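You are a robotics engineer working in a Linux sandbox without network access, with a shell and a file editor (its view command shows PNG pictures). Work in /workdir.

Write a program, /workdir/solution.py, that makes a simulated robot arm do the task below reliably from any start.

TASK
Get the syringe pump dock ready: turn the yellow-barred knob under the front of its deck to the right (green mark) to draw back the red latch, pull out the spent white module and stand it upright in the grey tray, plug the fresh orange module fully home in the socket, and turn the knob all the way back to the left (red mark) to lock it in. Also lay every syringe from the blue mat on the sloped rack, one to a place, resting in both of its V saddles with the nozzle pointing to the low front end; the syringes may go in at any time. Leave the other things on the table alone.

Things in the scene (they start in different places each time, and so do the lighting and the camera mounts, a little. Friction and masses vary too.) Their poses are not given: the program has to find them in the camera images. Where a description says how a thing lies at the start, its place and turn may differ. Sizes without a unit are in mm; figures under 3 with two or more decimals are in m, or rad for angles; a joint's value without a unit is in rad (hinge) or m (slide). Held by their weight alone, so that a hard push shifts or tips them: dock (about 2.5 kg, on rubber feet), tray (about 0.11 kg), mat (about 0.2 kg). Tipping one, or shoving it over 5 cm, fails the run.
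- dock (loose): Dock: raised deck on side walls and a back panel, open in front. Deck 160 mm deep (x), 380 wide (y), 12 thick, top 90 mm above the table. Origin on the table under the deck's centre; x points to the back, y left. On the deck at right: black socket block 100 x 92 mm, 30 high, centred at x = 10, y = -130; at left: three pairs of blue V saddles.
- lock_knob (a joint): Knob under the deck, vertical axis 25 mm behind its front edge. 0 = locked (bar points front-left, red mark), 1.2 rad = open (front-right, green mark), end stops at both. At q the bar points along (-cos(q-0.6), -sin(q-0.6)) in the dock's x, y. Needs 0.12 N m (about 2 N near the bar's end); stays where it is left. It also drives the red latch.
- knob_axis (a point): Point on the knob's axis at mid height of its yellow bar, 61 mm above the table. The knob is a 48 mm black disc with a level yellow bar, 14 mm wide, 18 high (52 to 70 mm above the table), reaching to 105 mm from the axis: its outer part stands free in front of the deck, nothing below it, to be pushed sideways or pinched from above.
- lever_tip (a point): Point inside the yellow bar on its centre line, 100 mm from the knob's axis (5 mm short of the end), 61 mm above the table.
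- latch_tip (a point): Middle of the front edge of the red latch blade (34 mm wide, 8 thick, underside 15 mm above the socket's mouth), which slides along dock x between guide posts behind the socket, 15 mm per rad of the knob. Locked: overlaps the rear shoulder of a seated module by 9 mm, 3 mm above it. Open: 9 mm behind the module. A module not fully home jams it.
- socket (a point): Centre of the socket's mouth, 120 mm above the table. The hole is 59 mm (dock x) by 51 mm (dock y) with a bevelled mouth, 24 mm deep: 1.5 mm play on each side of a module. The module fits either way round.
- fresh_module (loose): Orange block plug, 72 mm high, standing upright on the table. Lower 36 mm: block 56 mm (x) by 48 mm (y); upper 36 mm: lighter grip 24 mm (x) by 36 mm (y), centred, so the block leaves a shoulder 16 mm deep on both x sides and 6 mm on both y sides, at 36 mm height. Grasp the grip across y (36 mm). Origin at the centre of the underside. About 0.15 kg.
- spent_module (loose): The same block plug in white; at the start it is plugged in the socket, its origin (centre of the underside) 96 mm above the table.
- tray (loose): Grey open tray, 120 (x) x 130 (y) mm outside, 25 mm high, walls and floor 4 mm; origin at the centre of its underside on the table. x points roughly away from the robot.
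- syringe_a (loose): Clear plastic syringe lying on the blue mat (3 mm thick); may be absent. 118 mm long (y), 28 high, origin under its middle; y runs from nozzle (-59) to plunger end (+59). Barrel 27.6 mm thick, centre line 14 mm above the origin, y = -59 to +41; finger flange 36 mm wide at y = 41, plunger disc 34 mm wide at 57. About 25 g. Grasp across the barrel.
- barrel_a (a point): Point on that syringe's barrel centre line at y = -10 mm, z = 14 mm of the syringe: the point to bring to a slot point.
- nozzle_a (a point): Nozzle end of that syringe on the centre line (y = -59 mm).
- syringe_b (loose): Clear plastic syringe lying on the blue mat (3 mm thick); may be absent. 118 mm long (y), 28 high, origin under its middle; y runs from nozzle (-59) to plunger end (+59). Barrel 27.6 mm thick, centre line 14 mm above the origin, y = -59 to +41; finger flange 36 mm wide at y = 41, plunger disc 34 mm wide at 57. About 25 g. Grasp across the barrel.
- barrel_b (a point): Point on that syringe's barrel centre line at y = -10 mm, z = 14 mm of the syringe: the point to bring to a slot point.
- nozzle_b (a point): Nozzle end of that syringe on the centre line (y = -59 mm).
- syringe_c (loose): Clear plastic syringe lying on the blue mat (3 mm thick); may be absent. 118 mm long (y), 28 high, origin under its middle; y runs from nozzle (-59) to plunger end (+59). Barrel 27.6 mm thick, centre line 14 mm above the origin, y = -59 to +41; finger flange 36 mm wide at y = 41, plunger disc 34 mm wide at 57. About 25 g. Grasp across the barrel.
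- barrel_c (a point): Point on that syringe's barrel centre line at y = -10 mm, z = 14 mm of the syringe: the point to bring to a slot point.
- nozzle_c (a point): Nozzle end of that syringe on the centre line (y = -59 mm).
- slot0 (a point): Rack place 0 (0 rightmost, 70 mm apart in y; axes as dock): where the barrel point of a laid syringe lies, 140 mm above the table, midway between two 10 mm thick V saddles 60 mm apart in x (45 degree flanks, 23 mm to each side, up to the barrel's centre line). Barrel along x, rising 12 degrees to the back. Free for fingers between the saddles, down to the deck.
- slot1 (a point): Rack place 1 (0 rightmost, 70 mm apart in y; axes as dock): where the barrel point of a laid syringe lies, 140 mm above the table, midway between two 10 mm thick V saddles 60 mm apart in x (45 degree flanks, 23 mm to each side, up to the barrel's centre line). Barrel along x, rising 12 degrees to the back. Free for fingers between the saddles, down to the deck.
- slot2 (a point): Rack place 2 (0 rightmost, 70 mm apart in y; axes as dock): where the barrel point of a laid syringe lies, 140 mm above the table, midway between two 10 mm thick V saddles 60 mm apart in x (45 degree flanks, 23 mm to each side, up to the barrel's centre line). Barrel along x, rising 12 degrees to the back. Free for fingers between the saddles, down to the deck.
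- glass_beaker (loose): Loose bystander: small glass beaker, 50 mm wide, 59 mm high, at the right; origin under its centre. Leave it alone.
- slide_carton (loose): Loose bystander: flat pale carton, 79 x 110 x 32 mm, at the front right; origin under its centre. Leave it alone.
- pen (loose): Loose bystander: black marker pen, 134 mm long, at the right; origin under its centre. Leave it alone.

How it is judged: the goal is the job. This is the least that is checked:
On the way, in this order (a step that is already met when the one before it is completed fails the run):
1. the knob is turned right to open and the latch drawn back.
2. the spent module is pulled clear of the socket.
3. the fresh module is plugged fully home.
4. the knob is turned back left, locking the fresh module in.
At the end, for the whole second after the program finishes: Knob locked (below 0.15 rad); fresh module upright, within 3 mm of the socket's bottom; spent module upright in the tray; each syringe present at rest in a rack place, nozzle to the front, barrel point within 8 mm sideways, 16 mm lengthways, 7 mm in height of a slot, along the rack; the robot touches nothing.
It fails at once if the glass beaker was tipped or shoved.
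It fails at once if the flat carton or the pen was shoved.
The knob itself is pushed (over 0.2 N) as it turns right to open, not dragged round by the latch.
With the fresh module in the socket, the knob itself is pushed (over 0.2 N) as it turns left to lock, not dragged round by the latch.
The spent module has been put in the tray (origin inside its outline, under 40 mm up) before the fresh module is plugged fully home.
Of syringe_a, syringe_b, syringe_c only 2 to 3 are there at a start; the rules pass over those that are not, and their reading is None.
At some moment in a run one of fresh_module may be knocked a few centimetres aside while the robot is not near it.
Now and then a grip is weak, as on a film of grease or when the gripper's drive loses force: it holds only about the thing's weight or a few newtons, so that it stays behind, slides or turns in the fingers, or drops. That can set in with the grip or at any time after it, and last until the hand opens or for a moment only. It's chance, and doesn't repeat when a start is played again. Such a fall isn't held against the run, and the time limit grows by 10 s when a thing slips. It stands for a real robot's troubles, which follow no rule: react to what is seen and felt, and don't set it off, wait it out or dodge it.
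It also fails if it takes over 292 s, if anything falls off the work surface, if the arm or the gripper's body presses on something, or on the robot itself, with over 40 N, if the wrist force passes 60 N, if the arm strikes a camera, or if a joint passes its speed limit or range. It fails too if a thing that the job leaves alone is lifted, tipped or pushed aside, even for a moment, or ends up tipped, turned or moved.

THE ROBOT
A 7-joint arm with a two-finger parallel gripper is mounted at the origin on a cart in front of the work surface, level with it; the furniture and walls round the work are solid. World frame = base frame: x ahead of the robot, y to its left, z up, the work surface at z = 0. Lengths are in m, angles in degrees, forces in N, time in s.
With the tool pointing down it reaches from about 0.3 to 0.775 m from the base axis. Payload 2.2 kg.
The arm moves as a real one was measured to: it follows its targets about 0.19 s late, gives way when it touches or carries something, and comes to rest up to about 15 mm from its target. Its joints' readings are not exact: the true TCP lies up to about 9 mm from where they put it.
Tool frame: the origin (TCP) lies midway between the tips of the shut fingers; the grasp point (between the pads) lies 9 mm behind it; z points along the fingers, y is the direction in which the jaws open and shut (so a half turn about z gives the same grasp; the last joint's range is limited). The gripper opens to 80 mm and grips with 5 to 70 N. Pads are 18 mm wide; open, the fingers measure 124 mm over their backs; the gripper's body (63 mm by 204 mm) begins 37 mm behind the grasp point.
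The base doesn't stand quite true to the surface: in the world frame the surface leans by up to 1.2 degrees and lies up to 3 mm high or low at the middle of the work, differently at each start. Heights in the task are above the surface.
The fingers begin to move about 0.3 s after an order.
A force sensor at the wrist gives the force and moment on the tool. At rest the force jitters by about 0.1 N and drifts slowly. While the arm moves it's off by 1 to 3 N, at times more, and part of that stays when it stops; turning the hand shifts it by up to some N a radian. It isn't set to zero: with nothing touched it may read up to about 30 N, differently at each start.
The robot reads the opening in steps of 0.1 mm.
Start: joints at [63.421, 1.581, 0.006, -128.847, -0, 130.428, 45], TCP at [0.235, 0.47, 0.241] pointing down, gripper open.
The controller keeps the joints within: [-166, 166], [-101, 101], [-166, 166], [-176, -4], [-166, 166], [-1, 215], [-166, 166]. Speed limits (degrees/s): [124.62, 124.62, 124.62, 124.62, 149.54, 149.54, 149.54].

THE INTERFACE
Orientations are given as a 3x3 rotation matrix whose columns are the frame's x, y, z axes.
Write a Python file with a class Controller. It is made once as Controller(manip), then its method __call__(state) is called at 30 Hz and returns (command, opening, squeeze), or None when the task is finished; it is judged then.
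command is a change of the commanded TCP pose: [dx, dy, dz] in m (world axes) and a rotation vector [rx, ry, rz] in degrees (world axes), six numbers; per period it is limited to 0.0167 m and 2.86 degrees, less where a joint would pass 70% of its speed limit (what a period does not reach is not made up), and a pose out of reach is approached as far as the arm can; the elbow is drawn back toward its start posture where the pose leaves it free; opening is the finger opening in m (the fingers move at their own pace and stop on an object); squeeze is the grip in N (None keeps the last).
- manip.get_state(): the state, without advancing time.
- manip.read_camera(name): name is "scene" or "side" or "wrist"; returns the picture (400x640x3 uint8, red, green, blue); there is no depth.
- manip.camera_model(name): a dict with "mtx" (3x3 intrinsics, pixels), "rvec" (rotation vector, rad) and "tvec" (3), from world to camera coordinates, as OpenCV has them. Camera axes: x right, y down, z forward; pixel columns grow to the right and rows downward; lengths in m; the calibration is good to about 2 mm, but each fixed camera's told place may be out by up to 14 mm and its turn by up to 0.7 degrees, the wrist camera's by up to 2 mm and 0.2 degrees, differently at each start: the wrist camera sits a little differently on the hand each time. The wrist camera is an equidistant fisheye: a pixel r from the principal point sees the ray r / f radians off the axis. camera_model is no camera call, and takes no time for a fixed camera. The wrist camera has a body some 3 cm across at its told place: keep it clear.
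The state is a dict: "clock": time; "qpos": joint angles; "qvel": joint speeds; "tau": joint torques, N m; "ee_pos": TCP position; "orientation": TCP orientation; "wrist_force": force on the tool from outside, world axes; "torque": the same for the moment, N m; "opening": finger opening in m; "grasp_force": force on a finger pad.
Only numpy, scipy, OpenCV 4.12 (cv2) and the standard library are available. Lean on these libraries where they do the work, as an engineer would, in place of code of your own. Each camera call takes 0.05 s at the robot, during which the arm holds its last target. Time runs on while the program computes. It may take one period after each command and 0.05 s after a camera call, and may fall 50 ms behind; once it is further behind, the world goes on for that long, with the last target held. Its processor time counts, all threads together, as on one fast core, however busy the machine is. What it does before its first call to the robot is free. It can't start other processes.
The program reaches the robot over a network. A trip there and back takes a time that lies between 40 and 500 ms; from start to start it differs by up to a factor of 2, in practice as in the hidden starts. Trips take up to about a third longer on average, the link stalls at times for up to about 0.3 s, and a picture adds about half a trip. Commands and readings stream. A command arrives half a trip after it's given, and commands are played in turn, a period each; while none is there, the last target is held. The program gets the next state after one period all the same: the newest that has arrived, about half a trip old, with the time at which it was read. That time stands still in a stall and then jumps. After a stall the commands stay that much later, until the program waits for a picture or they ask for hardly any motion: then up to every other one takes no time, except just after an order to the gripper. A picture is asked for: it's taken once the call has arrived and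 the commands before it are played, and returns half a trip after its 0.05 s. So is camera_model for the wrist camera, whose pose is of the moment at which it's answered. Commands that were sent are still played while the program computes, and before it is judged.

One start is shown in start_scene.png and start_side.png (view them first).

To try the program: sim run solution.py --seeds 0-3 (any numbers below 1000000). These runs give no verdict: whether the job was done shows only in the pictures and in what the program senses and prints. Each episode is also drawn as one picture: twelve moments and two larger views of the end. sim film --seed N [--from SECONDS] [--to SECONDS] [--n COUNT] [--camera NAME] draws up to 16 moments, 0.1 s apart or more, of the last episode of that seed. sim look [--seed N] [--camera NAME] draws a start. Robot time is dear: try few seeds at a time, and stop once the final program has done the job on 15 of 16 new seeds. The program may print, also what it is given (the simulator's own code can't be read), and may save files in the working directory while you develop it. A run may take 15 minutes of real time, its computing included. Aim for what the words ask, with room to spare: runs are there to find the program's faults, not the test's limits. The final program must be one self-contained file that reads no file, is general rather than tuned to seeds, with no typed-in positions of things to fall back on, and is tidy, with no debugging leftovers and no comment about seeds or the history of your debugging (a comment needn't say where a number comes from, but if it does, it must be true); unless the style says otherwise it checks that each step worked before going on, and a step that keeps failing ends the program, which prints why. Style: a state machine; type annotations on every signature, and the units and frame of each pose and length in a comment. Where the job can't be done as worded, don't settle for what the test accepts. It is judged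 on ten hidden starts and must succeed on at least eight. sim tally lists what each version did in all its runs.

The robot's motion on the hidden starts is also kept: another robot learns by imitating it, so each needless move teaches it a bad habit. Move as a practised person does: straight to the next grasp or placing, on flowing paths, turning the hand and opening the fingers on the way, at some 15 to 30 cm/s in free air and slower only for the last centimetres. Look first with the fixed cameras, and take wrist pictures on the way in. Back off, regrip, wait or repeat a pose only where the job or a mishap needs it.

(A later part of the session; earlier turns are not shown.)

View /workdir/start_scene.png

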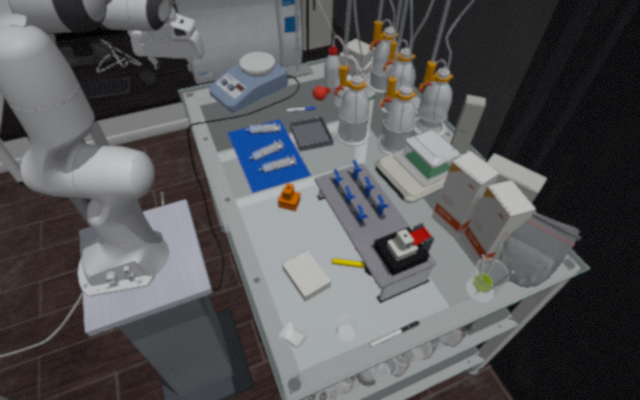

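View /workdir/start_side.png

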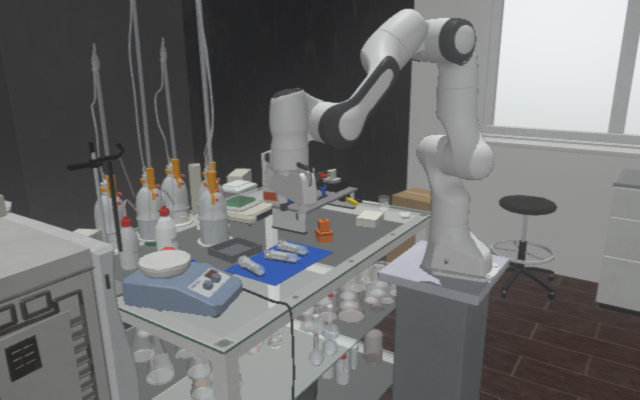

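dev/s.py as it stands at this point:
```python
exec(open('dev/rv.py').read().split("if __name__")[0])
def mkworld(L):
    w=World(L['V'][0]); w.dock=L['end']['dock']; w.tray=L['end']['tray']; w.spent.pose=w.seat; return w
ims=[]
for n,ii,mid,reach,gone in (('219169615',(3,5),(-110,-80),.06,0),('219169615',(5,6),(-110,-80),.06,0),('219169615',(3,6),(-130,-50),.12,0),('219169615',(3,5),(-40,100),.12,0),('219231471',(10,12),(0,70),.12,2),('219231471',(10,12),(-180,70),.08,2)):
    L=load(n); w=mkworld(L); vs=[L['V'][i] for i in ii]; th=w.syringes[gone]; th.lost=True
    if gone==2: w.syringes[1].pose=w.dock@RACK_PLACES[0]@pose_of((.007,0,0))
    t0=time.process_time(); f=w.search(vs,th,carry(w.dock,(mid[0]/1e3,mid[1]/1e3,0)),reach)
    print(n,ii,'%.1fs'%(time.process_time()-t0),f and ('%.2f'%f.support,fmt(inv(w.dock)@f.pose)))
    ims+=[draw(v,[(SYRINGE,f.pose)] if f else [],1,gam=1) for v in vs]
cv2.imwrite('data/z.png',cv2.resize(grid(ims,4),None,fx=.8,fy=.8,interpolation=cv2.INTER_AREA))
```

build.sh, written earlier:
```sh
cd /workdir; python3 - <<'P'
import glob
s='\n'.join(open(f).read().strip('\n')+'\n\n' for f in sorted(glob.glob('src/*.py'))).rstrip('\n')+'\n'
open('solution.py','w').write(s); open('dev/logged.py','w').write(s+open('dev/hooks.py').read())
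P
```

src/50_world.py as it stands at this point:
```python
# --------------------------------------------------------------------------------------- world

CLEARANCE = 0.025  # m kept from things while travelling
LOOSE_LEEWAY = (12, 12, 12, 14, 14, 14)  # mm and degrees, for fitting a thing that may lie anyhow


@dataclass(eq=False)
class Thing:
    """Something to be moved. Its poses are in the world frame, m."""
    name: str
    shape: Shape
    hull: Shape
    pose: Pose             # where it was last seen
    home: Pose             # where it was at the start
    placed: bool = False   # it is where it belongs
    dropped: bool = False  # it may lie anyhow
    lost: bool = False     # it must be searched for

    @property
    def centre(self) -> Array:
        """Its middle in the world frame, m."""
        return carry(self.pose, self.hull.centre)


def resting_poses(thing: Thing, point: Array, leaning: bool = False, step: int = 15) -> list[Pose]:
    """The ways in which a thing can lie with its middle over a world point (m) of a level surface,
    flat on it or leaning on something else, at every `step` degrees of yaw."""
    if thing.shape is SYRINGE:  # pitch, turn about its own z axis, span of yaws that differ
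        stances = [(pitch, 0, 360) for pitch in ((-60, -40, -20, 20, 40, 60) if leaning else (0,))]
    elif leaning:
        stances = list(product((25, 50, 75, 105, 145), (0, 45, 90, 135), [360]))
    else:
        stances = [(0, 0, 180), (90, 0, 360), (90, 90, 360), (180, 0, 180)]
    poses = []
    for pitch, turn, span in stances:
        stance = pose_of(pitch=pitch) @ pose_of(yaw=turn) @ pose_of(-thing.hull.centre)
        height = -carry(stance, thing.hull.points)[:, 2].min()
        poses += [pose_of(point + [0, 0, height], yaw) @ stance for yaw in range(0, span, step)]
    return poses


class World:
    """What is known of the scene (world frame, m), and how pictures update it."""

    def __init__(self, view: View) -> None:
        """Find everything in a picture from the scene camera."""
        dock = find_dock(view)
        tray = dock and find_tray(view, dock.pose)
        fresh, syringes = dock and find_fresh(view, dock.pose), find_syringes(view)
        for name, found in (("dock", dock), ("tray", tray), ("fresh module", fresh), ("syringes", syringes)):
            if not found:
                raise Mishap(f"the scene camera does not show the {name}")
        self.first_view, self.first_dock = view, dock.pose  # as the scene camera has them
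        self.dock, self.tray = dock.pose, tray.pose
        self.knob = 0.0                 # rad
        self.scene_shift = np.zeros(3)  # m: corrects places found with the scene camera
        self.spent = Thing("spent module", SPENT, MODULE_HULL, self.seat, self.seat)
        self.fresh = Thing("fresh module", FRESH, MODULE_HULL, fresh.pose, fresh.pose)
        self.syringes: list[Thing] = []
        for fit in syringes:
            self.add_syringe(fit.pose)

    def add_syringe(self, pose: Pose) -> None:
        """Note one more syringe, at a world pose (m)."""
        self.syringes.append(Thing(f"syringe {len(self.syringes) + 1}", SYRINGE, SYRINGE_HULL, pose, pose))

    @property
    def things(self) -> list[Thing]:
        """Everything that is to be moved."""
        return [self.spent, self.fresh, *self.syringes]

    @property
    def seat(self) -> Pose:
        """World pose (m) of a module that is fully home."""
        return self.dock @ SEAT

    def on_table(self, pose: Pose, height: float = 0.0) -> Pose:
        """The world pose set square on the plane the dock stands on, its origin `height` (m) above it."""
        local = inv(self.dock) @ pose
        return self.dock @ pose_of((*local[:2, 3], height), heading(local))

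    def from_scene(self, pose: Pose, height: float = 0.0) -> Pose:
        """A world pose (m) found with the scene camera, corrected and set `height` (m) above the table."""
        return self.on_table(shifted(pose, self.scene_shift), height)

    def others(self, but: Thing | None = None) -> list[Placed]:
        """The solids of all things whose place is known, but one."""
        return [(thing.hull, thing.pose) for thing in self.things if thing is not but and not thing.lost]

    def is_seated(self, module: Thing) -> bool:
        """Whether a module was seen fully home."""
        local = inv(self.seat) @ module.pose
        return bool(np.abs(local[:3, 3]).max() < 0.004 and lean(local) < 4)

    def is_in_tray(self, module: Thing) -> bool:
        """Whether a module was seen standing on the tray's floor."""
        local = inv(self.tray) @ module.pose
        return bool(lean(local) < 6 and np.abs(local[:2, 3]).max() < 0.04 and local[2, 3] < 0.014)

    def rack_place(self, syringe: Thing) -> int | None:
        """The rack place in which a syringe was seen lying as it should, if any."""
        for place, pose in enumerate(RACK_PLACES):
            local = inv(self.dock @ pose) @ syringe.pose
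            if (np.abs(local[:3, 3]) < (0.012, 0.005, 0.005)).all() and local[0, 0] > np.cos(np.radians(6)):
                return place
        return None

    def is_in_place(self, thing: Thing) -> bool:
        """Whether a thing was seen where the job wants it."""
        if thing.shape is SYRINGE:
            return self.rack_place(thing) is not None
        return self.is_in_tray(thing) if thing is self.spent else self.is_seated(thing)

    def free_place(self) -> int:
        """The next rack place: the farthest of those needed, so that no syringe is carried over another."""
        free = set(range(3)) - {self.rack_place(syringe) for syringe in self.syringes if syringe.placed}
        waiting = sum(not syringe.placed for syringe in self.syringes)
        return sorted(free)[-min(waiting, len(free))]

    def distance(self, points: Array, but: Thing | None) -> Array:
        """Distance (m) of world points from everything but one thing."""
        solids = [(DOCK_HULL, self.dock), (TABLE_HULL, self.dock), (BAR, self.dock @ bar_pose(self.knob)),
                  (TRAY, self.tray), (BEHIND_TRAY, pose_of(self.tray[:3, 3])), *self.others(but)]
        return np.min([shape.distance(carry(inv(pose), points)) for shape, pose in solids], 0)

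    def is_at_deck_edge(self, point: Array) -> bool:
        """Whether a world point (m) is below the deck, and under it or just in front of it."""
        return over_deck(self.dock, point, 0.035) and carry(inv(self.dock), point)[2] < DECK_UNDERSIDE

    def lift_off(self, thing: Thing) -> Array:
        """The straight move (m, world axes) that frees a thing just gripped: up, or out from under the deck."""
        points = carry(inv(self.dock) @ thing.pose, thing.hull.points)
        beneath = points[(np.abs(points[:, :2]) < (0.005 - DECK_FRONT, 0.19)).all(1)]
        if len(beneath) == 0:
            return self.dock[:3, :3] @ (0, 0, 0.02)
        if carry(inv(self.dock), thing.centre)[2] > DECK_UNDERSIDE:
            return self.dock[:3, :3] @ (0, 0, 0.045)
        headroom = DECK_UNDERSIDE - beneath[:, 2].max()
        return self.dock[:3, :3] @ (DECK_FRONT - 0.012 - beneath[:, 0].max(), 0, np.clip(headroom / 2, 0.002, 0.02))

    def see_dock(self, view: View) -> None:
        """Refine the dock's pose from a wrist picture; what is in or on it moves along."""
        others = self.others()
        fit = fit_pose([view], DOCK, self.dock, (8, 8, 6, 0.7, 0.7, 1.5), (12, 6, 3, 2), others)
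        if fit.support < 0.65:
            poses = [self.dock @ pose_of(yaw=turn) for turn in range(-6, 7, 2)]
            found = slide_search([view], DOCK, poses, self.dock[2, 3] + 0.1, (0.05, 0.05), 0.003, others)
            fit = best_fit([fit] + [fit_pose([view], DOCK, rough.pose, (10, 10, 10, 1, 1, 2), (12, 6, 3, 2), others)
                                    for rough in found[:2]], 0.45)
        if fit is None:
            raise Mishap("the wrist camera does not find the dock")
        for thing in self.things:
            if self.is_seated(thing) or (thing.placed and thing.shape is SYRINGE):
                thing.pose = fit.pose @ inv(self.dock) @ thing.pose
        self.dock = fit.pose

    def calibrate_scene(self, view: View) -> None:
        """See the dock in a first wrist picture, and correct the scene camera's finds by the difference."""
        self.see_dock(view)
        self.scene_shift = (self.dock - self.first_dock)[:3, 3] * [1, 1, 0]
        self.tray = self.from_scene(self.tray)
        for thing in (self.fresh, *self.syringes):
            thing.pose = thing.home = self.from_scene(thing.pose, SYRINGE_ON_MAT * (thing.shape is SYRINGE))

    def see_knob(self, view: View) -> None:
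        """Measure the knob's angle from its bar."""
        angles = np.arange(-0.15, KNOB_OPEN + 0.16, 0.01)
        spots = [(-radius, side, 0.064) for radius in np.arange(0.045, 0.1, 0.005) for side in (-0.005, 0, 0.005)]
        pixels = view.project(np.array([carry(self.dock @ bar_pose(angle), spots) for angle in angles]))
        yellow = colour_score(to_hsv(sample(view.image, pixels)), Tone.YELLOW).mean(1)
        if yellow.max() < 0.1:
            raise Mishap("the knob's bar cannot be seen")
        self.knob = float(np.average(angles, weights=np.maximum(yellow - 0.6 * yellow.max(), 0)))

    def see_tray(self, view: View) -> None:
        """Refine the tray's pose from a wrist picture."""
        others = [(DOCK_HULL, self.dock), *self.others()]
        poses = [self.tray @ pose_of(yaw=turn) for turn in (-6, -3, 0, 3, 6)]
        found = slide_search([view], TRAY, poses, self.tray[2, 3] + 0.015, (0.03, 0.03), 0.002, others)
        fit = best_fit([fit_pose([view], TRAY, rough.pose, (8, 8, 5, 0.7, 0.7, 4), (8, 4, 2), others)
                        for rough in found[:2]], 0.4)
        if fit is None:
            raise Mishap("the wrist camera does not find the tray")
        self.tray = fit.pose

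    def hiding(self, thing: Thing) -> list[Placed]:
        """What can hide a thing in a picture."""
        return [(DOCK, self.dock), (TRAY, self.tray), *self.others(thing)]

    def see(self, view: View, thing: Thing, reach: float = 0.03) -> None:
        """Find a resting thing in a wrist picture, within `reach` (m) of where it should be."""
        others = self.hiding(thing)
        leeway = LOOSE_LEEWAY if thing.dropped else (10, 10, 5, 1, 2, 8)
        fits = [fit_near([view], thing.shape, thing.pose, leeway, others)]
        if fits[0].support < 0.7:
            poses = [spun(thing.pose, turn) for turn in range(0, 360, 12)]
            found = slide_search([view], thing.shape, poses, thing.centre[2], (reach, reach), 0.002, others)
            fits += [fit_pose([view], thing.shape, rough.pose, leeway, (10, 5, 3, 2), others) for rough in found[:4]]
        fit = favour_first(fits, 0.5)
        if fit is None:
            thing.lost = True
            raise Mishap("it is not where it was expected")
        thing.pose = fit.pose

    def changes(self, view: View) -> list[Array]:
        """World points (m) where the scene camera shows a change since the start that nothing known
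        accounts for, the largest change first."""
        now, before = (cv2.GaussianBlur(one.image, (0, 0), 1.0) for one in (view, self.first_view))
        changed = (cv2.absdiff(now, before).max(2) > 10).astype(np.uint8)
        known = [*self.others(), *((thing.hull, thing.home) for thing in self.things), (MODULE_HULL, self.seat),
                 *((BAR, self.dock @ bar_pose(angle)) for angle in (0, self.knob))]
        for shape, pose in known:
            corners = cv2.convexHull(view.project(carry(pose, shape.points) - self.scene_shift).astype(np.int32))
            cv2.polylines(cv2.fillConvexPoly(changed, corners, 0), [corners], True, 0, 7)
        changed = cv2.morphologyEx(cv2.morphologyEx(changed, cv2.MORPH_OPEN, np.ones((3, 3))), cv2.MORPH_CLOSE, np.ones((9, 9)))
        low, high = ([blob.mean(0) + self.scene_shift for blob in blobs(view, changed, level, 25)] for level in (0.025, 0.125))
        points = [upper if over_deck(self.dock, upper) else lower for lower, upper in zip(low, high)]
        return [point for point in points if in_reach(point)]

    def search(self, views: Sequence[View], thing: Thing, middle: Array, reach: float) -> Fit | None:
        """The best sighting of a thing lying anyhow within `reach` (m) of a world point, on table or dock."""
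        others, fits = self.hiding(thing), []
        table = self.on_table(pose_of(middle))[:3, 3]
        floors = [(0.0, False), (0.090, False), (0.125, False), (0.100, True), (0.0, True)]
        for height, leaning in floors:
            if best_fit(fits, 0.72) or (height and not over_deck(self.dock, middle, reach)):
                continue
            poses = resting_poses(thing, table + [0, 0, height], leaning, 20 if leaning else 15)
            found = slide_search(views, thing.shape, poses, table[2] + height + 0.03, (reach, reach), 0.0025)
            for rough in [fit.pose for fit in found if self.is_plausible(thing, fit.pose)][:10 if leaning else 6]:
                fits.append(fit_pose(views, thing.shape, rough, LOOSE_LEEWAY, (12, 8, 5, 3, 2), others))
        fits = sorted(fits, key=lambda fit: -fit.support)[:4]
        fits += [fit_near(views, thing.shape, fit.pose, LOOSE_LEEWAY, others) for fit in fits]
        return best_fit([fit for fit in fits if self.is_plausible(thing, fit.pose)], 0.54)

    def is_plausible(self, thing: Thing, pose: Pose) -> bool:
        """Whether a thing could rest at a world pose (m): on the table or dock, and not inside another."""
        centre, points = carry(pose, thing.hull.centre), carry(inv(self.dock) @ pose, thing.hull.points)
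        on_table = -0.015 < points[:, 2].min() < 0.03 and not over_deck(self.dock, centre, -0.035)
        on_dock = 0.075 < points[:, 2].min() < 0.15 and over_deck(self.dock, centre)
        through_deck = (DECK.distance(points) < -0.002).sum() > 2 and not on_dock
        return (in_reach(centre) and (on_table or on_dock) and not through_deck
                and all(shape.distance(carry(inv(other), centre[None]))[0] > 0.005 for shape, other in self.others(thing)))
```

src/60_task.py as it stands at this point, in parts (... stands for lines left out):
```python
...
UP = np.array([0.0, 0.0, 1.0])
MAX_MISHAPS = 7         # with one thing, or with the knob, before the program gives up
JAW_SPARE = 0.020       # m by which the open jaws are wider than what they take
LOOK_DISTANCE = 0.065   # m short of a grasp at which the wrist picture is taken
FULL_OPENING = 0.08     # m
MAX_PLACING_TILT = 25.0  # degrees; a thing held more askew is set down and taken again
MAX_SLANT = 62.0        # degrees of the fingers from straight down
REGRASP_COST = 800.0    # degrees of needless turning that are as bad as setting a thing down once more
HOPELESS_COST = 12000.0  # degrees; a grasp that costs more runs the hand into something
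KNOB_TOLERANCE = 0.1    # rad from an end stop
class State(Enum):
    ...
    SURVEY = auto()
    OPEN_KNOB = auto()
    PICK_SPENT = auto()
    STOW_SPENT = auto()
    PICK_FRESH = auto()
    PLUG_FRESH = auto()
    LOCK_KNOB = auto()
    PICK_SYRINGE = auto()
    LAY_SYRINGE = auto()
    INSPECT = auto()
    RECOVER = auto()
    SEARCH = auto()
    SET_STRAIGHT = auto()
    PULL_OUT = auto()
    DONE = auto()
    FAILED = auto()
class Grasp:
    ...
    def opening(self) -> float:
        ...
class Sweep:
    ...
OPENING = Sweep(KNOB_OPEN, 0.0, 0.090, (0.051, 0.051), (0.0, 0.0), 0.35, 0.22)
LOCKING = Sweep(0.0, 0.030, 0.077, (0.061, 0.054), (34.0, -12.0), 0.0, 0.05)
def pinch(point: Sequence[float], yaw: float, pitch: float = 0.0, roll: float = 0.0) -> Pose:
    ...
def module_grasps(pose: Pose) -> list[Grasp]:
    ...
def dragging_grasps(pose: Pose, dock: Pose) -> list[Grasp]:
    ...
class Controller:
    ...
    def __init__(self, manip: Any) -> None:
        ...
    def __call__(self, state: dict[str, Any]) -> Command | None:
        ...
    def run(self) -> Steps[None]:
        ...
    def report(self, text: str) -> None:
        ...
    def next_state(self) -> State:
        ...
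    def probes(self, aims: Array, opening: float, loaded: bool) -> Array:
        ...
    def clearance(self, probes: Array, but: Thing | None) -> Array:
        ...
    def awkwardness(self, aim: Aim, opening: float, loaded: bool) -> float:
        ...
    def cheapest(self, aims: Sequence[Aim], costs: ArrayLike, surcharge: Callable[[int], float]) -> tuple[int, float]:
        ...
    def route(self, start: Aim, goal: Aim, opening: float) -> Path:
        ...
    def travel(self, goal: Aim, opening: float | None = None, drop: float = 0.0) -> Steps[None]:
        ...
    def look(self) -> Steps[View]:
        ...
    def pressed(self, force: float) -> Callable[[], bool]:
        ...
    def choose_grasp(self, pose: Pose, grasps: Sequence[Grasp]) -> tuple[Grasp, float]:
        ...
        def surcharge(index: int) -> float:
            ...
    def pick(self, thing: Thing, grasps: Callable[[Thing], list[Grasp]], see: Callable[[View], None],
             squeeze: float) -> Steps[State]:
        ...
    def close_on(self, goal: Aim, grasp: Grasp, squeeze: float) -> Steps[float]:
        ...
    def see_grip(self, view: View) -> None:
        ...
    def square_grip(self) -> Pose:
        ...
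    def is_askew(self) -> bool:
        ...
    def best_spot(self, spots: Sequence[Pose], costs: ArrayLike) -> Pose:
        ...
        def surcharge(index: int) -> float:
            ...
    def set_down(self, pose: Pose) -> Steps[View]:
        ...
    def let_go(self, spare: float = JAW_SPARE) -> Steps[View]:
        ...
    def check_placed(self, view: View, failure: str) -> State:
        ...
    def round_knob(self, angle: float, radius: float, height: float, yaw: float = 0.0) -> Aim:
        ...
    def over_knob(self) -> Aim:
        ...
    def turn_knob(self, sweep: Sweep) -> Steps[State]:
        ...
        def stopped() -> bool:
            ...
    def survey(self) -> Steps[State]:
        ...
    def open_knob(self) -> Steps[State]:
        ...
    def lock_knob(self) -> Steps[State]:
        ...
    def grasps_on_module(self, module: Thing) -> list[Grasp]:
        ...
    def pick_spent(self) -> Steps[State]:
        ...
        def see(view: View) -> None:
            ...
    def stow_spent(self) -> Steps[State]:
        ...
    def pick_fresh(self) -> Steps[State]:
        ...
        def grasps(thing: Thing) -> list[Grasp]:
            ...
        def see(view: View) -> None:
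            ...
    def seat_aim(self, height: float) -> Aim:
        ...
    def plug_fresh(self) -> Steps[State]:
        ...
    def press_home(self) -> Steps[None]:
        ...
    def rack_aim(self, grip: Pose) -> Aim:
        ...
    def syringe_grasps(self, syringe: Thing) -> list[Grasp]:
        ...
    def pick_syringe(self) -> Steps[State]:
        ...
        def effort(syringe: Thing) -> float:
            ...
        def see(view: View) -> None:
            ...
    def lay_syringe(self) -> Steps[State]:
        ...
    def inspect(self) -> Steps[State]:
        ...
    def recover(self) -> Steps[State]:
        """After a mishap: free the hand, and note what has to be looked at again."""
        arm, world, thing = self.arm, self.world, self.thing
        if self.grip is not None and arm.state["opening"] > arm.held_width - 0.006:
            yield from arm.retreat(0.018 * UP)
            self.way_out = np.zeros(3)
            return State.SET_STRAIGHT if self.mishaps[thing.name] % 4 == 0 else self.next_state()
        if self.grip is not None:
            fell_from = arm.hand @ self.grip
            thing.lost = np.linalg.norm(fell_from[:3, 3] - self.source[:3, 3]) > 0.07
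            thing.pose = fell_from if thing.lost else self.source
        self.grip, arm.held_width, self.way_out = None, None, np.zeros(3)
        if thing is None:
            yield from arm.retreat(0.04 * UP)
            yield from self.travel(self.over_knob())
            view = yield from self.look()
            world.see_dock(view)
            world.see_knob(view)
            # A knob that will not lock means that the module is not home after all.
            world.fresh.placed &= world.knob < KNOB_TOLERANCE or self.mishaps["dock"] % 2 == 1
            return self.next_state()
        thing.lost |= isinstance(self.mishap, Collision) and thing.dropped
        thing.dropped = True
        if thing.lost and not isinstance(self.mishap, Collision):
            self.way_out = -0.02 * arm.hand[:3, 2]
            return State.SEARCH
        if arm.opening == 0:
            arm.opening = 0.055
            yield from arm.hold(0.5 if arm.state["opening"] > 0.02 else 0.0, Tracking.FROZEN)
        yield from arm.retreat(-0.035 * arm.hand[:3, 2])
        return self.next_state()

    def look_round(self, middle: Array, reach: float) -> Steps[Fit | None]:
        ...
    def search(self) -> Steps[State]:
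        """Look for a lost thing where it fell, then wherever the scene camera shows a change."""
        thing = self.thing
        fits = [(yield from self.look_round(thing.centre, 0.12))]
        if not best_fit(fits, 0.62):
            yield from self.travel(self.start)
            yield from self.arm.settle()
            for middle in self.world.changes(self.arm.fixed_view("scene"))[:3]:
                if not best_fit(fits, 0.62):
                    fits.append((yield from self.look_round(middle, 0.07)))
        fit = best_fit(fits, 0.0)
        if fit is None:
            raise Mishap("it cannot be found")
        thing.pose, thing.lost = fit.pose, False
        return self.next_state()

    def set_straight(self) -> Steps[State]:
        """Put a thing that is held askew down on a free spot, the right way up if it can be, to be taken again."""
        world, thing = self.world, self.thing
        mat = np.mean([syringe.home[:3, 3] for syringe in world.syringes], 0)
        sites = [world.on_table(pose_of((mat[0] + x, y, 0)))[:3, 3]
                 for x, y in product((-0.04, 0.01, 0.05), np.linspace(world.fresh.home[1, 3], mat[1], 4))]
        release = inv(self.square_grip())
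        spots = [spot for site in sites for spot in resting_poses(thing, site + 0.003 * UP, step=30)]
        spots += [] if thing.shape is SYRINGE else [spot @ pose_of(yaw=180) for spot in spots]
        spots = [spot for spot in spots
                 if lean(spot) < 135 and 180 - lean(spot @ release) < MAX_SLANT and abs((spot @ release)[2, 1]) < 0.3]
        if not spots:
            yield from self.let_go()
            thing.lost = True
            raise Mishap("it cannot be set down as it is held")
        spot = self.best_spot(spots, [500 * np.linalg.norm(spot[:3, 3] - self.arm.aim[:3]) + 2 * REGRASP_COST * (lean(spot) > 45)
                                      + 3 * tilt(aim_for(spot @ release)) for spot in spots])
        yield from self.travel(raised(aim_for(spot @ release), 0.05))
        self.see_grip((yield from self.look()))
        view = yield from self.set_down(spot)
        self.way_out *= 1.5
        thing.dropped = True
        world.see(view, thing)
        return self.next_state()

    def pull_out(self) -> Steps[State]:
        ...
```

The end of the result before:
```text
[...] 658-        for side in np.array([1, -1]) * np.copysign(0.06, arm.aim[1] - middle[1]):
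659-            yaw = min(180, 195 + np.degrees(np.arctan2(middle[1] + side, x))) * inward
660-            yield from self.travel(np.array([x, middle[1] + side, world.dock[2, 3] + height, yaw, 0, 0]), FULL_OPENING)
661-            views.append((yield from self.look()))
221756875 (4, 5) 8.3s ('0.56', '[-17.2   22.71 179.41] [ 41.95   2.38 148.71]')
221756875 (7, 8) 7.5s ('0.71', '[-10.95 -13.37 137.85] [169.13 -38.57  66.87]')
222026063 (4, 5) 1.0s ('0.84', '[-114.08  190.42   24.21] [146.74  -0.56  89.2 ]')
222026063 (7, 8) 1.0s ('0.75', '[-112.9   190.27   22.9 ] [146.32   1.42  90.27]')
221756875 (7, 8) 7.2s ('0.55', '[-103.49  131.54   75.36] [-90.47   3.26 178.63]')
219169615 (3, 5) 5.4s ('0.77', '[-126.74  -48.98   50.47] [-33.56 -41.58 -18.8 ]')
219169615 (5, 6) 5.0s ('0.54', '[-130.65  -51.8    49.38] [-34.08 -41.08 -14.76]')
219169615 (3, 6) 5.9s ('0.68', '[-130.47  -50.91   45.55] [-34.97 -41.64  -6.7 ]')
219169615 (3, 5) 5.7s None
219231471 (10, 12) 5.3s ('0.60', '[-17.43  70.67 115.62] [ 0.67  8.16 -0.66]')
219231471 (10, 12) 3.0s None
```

```bash
cd /workdir && python3 - <<'E'
exec(open('dev/edit.py').read())
sub('src/50_world.py',[
("""            poses = resting_poses(thing, table + [0, 0, height], leaning, 20 if leaning else 15)
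""","""            step = 12 if thing.shape is SYRINGE else 20 if leaning else 15
            poses = [spun(pose, heading(self.dock)) for pose in resting_poses(thing, table + [0, 0, height], step, leaning)]
"""),
("point: Array, leaning: bool = False, step: int = 15)","point: Array, step: int, leaning: bool = False)"),
("if self.is_plausible(thing, fit.pose)], 0.54)","if self.is_plausible(thing, fit.pose)], 0.56)"),
])
sub('src/60_task.py',[
("site + 0.003 * UP, step=30)","site + 0.003 * UP, 30)"),
("""        thing.lost |= isinstance(self.mishap, Collision) and thing.dropped
        thing.dropped = True
        if thing.lost and not isinstance(self.mishap, Collision):
""","""        bumped = bool(np.linalg.norm(arm.force) > 8)
        thing.lost |= bumped and thing.dropped  # a sighting that led the hand into something is not trusted
        thing.dropped = True
        if thing.lost and not bumped:
"""),
("if not best_fit(fits, 0.62):","if not best_fit(fits, 0.65):"),
])
E
OMP_NUM_THREADS=1 python3 dev/s.py; sh build.sh; echo "modules 0.5 2.4" > dev/inject; sim run dev/logged.py --seeds 10,11 2>&1 | tail -170; sim tally | tail -2 | head -1; echo "syringes 0.5 2.4" > dev/inject; sim run dev/logged.py --seeds 12,14 2>&1 | tail -170; sim tally | tail -2 | head -1
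```

```text
219169615 (3, 5) 6.3s ('0.77', '[-126.74  -48.97   50.5 ] [-33.51 -41.61 -19.12]')
219169615 (5, 6) 5.9s None
219169615 (3, 6) 6.6s ('0.69', '[-130.47  -50.94   45.54] [-34.93 -41.64  -6.46]')
219169615 (3, 5) 6.7s None
219231471 (10, 12) 6.7s ('0.69', '[-16.69  70.19 136.74] [  0.3  -10.99 -64.22]')
219231471 (10, 12) 3.6s ('0.62', '[-282.41  -37.55    5.69] [-83.18   5.46  -0.67]')
seed 10: ran (76.46 s, 9.8 s of it while the program computed)
  peaks (forces smoothed over 0.04 s; joint_speed as a share of its limit): {'wrist_N': 13.27, 'joint_speed': 0.5}
  printed:
      0.0 s  SURVEY
      4.6 s  OPEN_KNOB
      7.9 s  PICK_SPENT
     11.7 s  STOW_SPENT
    13.1 INJECT [ 16.4  -69.52 155.67]
     14.2 s  spent module: it slipped out of the fingers
     14.2 s  RECOVER
     14.2 s  SEARCH
     18.1 s  PICK_SPENT
     28.2 s  STOW_SPENT
           spent module [  -6.71    0.67    3.85   -0.2    -0.91 -178.  ] knob 1.19
     35.4 s  PICK_FRESH
     41.2 s  PLUG_FRESH
    42.6 INJECT [-89.07  22.6  181.  ]
     43.5 s  fresh module: it slipped out of the fingers
     43.5 s  RECOVER
     43.5 s  SEARCH
     61.3 s  PICK_FRESH
     69.3 s  PLUG_FRESH
           fresh module [  -0.85   -0.59    0.16   -0.77    0.24 -178.82] knob 1.19
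     75.1 s  DONE
    log /workdir/data/run_222553737_4525.pkl
seed 11: ran (191.98 s, 34.64 s of it while the program computed)
  peaks (forces smoothed over 0.04 s; joint_speed as a share of its limit): {'wrist_N': 24.29, 'joint_speed': 0.63}
  printed:
      0.0 s  SURVEY
      4.4 s  OPEN_KNOB
      7.2 s  PICK_SPENT
     11.0 s  STOW_SPENT
    12.7 INJECT [-31.64 -26.15 149.47]
     13.7 s  spent module: it slipped out of the fingers
     13.7 s  RECOVER
     13.7 s  SEARCH
     17.5 s  PICK_SPENT
     31.2 s  spent module: the fingers landed on something
     31.2 s  RECOVER
     32.1 s  SEARCH
     36.4 s  PICK_SPENT
     46.1 s  spent module: the fingers landed on something
     46.1 s  RECOVER
     47.1 s  SEARCH
     51.1 s  PICK_SPENT
     61.8 s  SET_STRAIGHT
     68.2 s  spent module: it is not where it was expected
     68.2 s  RECOVER
     68.2 s  SEARCH
     74.3 s  PICK_SPENT
     85.5 s  SET_STRAIGHT
     91.9 s  PICK_SPENT
     93.9 s  spent module: it is not where it was expected
     93.9 s  RECOVER
     93.9 s  SEARCH
    120.0 s  PICK_SPENT
    128.7 s  STOW_SPENT
           spent module [ -6.82  -1.44   3.84  -0.06   0.02 -14.82] knob 1.20
    132.8 s  PICK_FRESH
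    138.4 s  PLUG_FRESH
    140.2 INJECT [-108.44   23.5   169.49]
    141.1 s  fresh module: it slipped out of the fingers
    141.1 s  RECOVER
    141.1 s  SEARCH
    159.7 s  PICK_FRESH
    163.9 s  fresh module: the fingers landed on something
    163.9 s  RECOVER
    164.8 s  SEARCH
    168.2 s  PICK_FRESH
    171.0 s  fresh module: the fingers landed on something
    171.0 s  RECOVER
    171.9 s  SEARCH
    175.2 s  PICK_FRESH
    178.2 s  fresh module: the fingers landed on something
    178.2 s  RECOVER
    179.0 s  SEARCH
    182.3 s  PICK_FRESH
    185.5 s  fresh module: the fingers landed on something
    185.5 s  RECOVER
    186.5 s  SEARCH
    189.7 s  PICK_FRESH
    log /workdir/data/run_222875884_4523.pkl
seed 10 drawn, picture: /workdir/pics/film_21_10.png
seed 11 drawn, picture: /workdir/pics/film_21_11.png
2 run
version 11, dev/logged.py: 2 runs, on seeds 10-11; peak wrist force 24 N, highest fall 76 mm, largest shift of a thing to be left alone 17 mm
seed 12: ran (148.72 s, 43.03 s of it while the program computed)
  peaks (forces smoothed over 0.04 s; joint_speed as a share of its limit): {'wrist_N': 1.95, 'joint_speed': 0.49}
  printed:
      0.0 s  SURVEY
      4.5 s  PICK_SYRINGE
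      9.4 s  LAY_SYRINGE
    11.3 INJECT [-61.19 183.3  178.68]
     12.2 s  syringe 3: it slipped out of the fingers
     12.2 s  RECOVER
     12.2 s  SEARCH
     15.2 s  PICK_SYRINGE
     15.2 s  syringe 3: there is no room to grasp it
     15.2 s  RECOVER
     15.2 s  SEARCH
     43.6 s  syringe 3: it cannot be found
     43.6 s  RECOVER
     43.6 s  SEARCH
     69.0 s  syringe 3: it cannot be found
     69.0 s  RECOVER
     69.0 s  SEARCH
     94.8 s  syringe 3: it cannot be found
     94.8 s  RECOVER
     94.8 s  SEARCH
    119.5 s  syringe 3: it cannot be found
    119.5 s  RECOVER
    119.5 s  SEARCH
    145.2 s  syringe 3: it cannot be found
    145.2 s  giving up: SEARCH keeps failing
    145.2 s  FAILED
    log /workdir/data/run_223222293_4569.pkl
seed 14: ran (123.67 s, 21.88 s of it while the program computed)
  peaks (forces smoothed over 0.04 s; joint_speed as a share of its limit): {'wrist_N': 4.39, 'joint_speed': 0.52}
  printed:
      0.1 s  SURVEY
      4.4 s  PICK_SYRINGE
      9.5 s  LAY_SYRINGE
     10.1 s  syringe 1: it slipped out of the fingers
     10.1 s  RECOVER
     11.1 s  PICK_SYRINGE
     14.7 s  LAY_SYRINGE
    16.8 INJECT [-47.07 112.94 199.31]
     17.9 s  syringe 1: it cannot be made out in the fingers
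     17.9 s  RECOVER
     18.3 s  syringe 1: it slipped out of the fingers
     18.3 s  RECOVER
     18.3 s  SEARCH
     37.8 s  PICK_SYRINGE
     48.3 s  LAY_SYRINGE
           syringe 1 [ 0.1  -0.09  2.13 42.54 -0.7  -0.03] knob 0.06
     51.6 s  PICK_SYRINGE
     57.2 s  LAY_SYRINGE
    58.0 INJECT [-121.7   495.2    73.09]
     59.1 s  syringe 3: it slipped out of the fingers
     59.1 s  RECOVER
     59.1 s  SEARCH
     61.9 s  PICK_SYRINGE
     67.7 s  LAY_SYRINGE
           syringe 3 [-0.09 -0.19  1.78  4.63 -0.92 -0.17] knob 0.06
     72.0 s  PICK_SYRINGE
     78.0 s  LAY_SYRINGE
    79.4 INJECT [-96.97 351.13 133.4 ]
     80.3 s  syringe 2: it slipped out of the fingers
     80.3 s  RECOVER
     80.3 s  SEARCH
    108.8 s  PICK_SYRINGE
    115.8 s  LAY_SYRINGE
           syringe 2 [-3.45 -0.    2.55  0.13 -0.32 -0.01] knob 0.06
    120.4 s  INSPECT
           syringe 1 [ 0.17  0.57  2.46 42.57 -0.24  0.6 ] knob 0.06
           syringe 2 [-3.48 -0.3   2.28  0.27 -0.38 -0.05] knob 0.06
           syringe 3 [ 0.09 -0.08  2.59  4.52 -0.82  0.14] knob 0.06
    122.1 s  DONE
    log /workdir/data/run_223158408_4570.pkl
seed 12 drawn, picture: /workdir/pics/film_23_12.png
seed 14 drawn, picture: /workdir/pics/film_23_14.png
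2 run
version 11, dev/logged.py: 4 runs, on seeds 10-12,14; peak wrist force 24 N, highest fall 106 mm, largest shift of a thing to be left alone 17 mm
```

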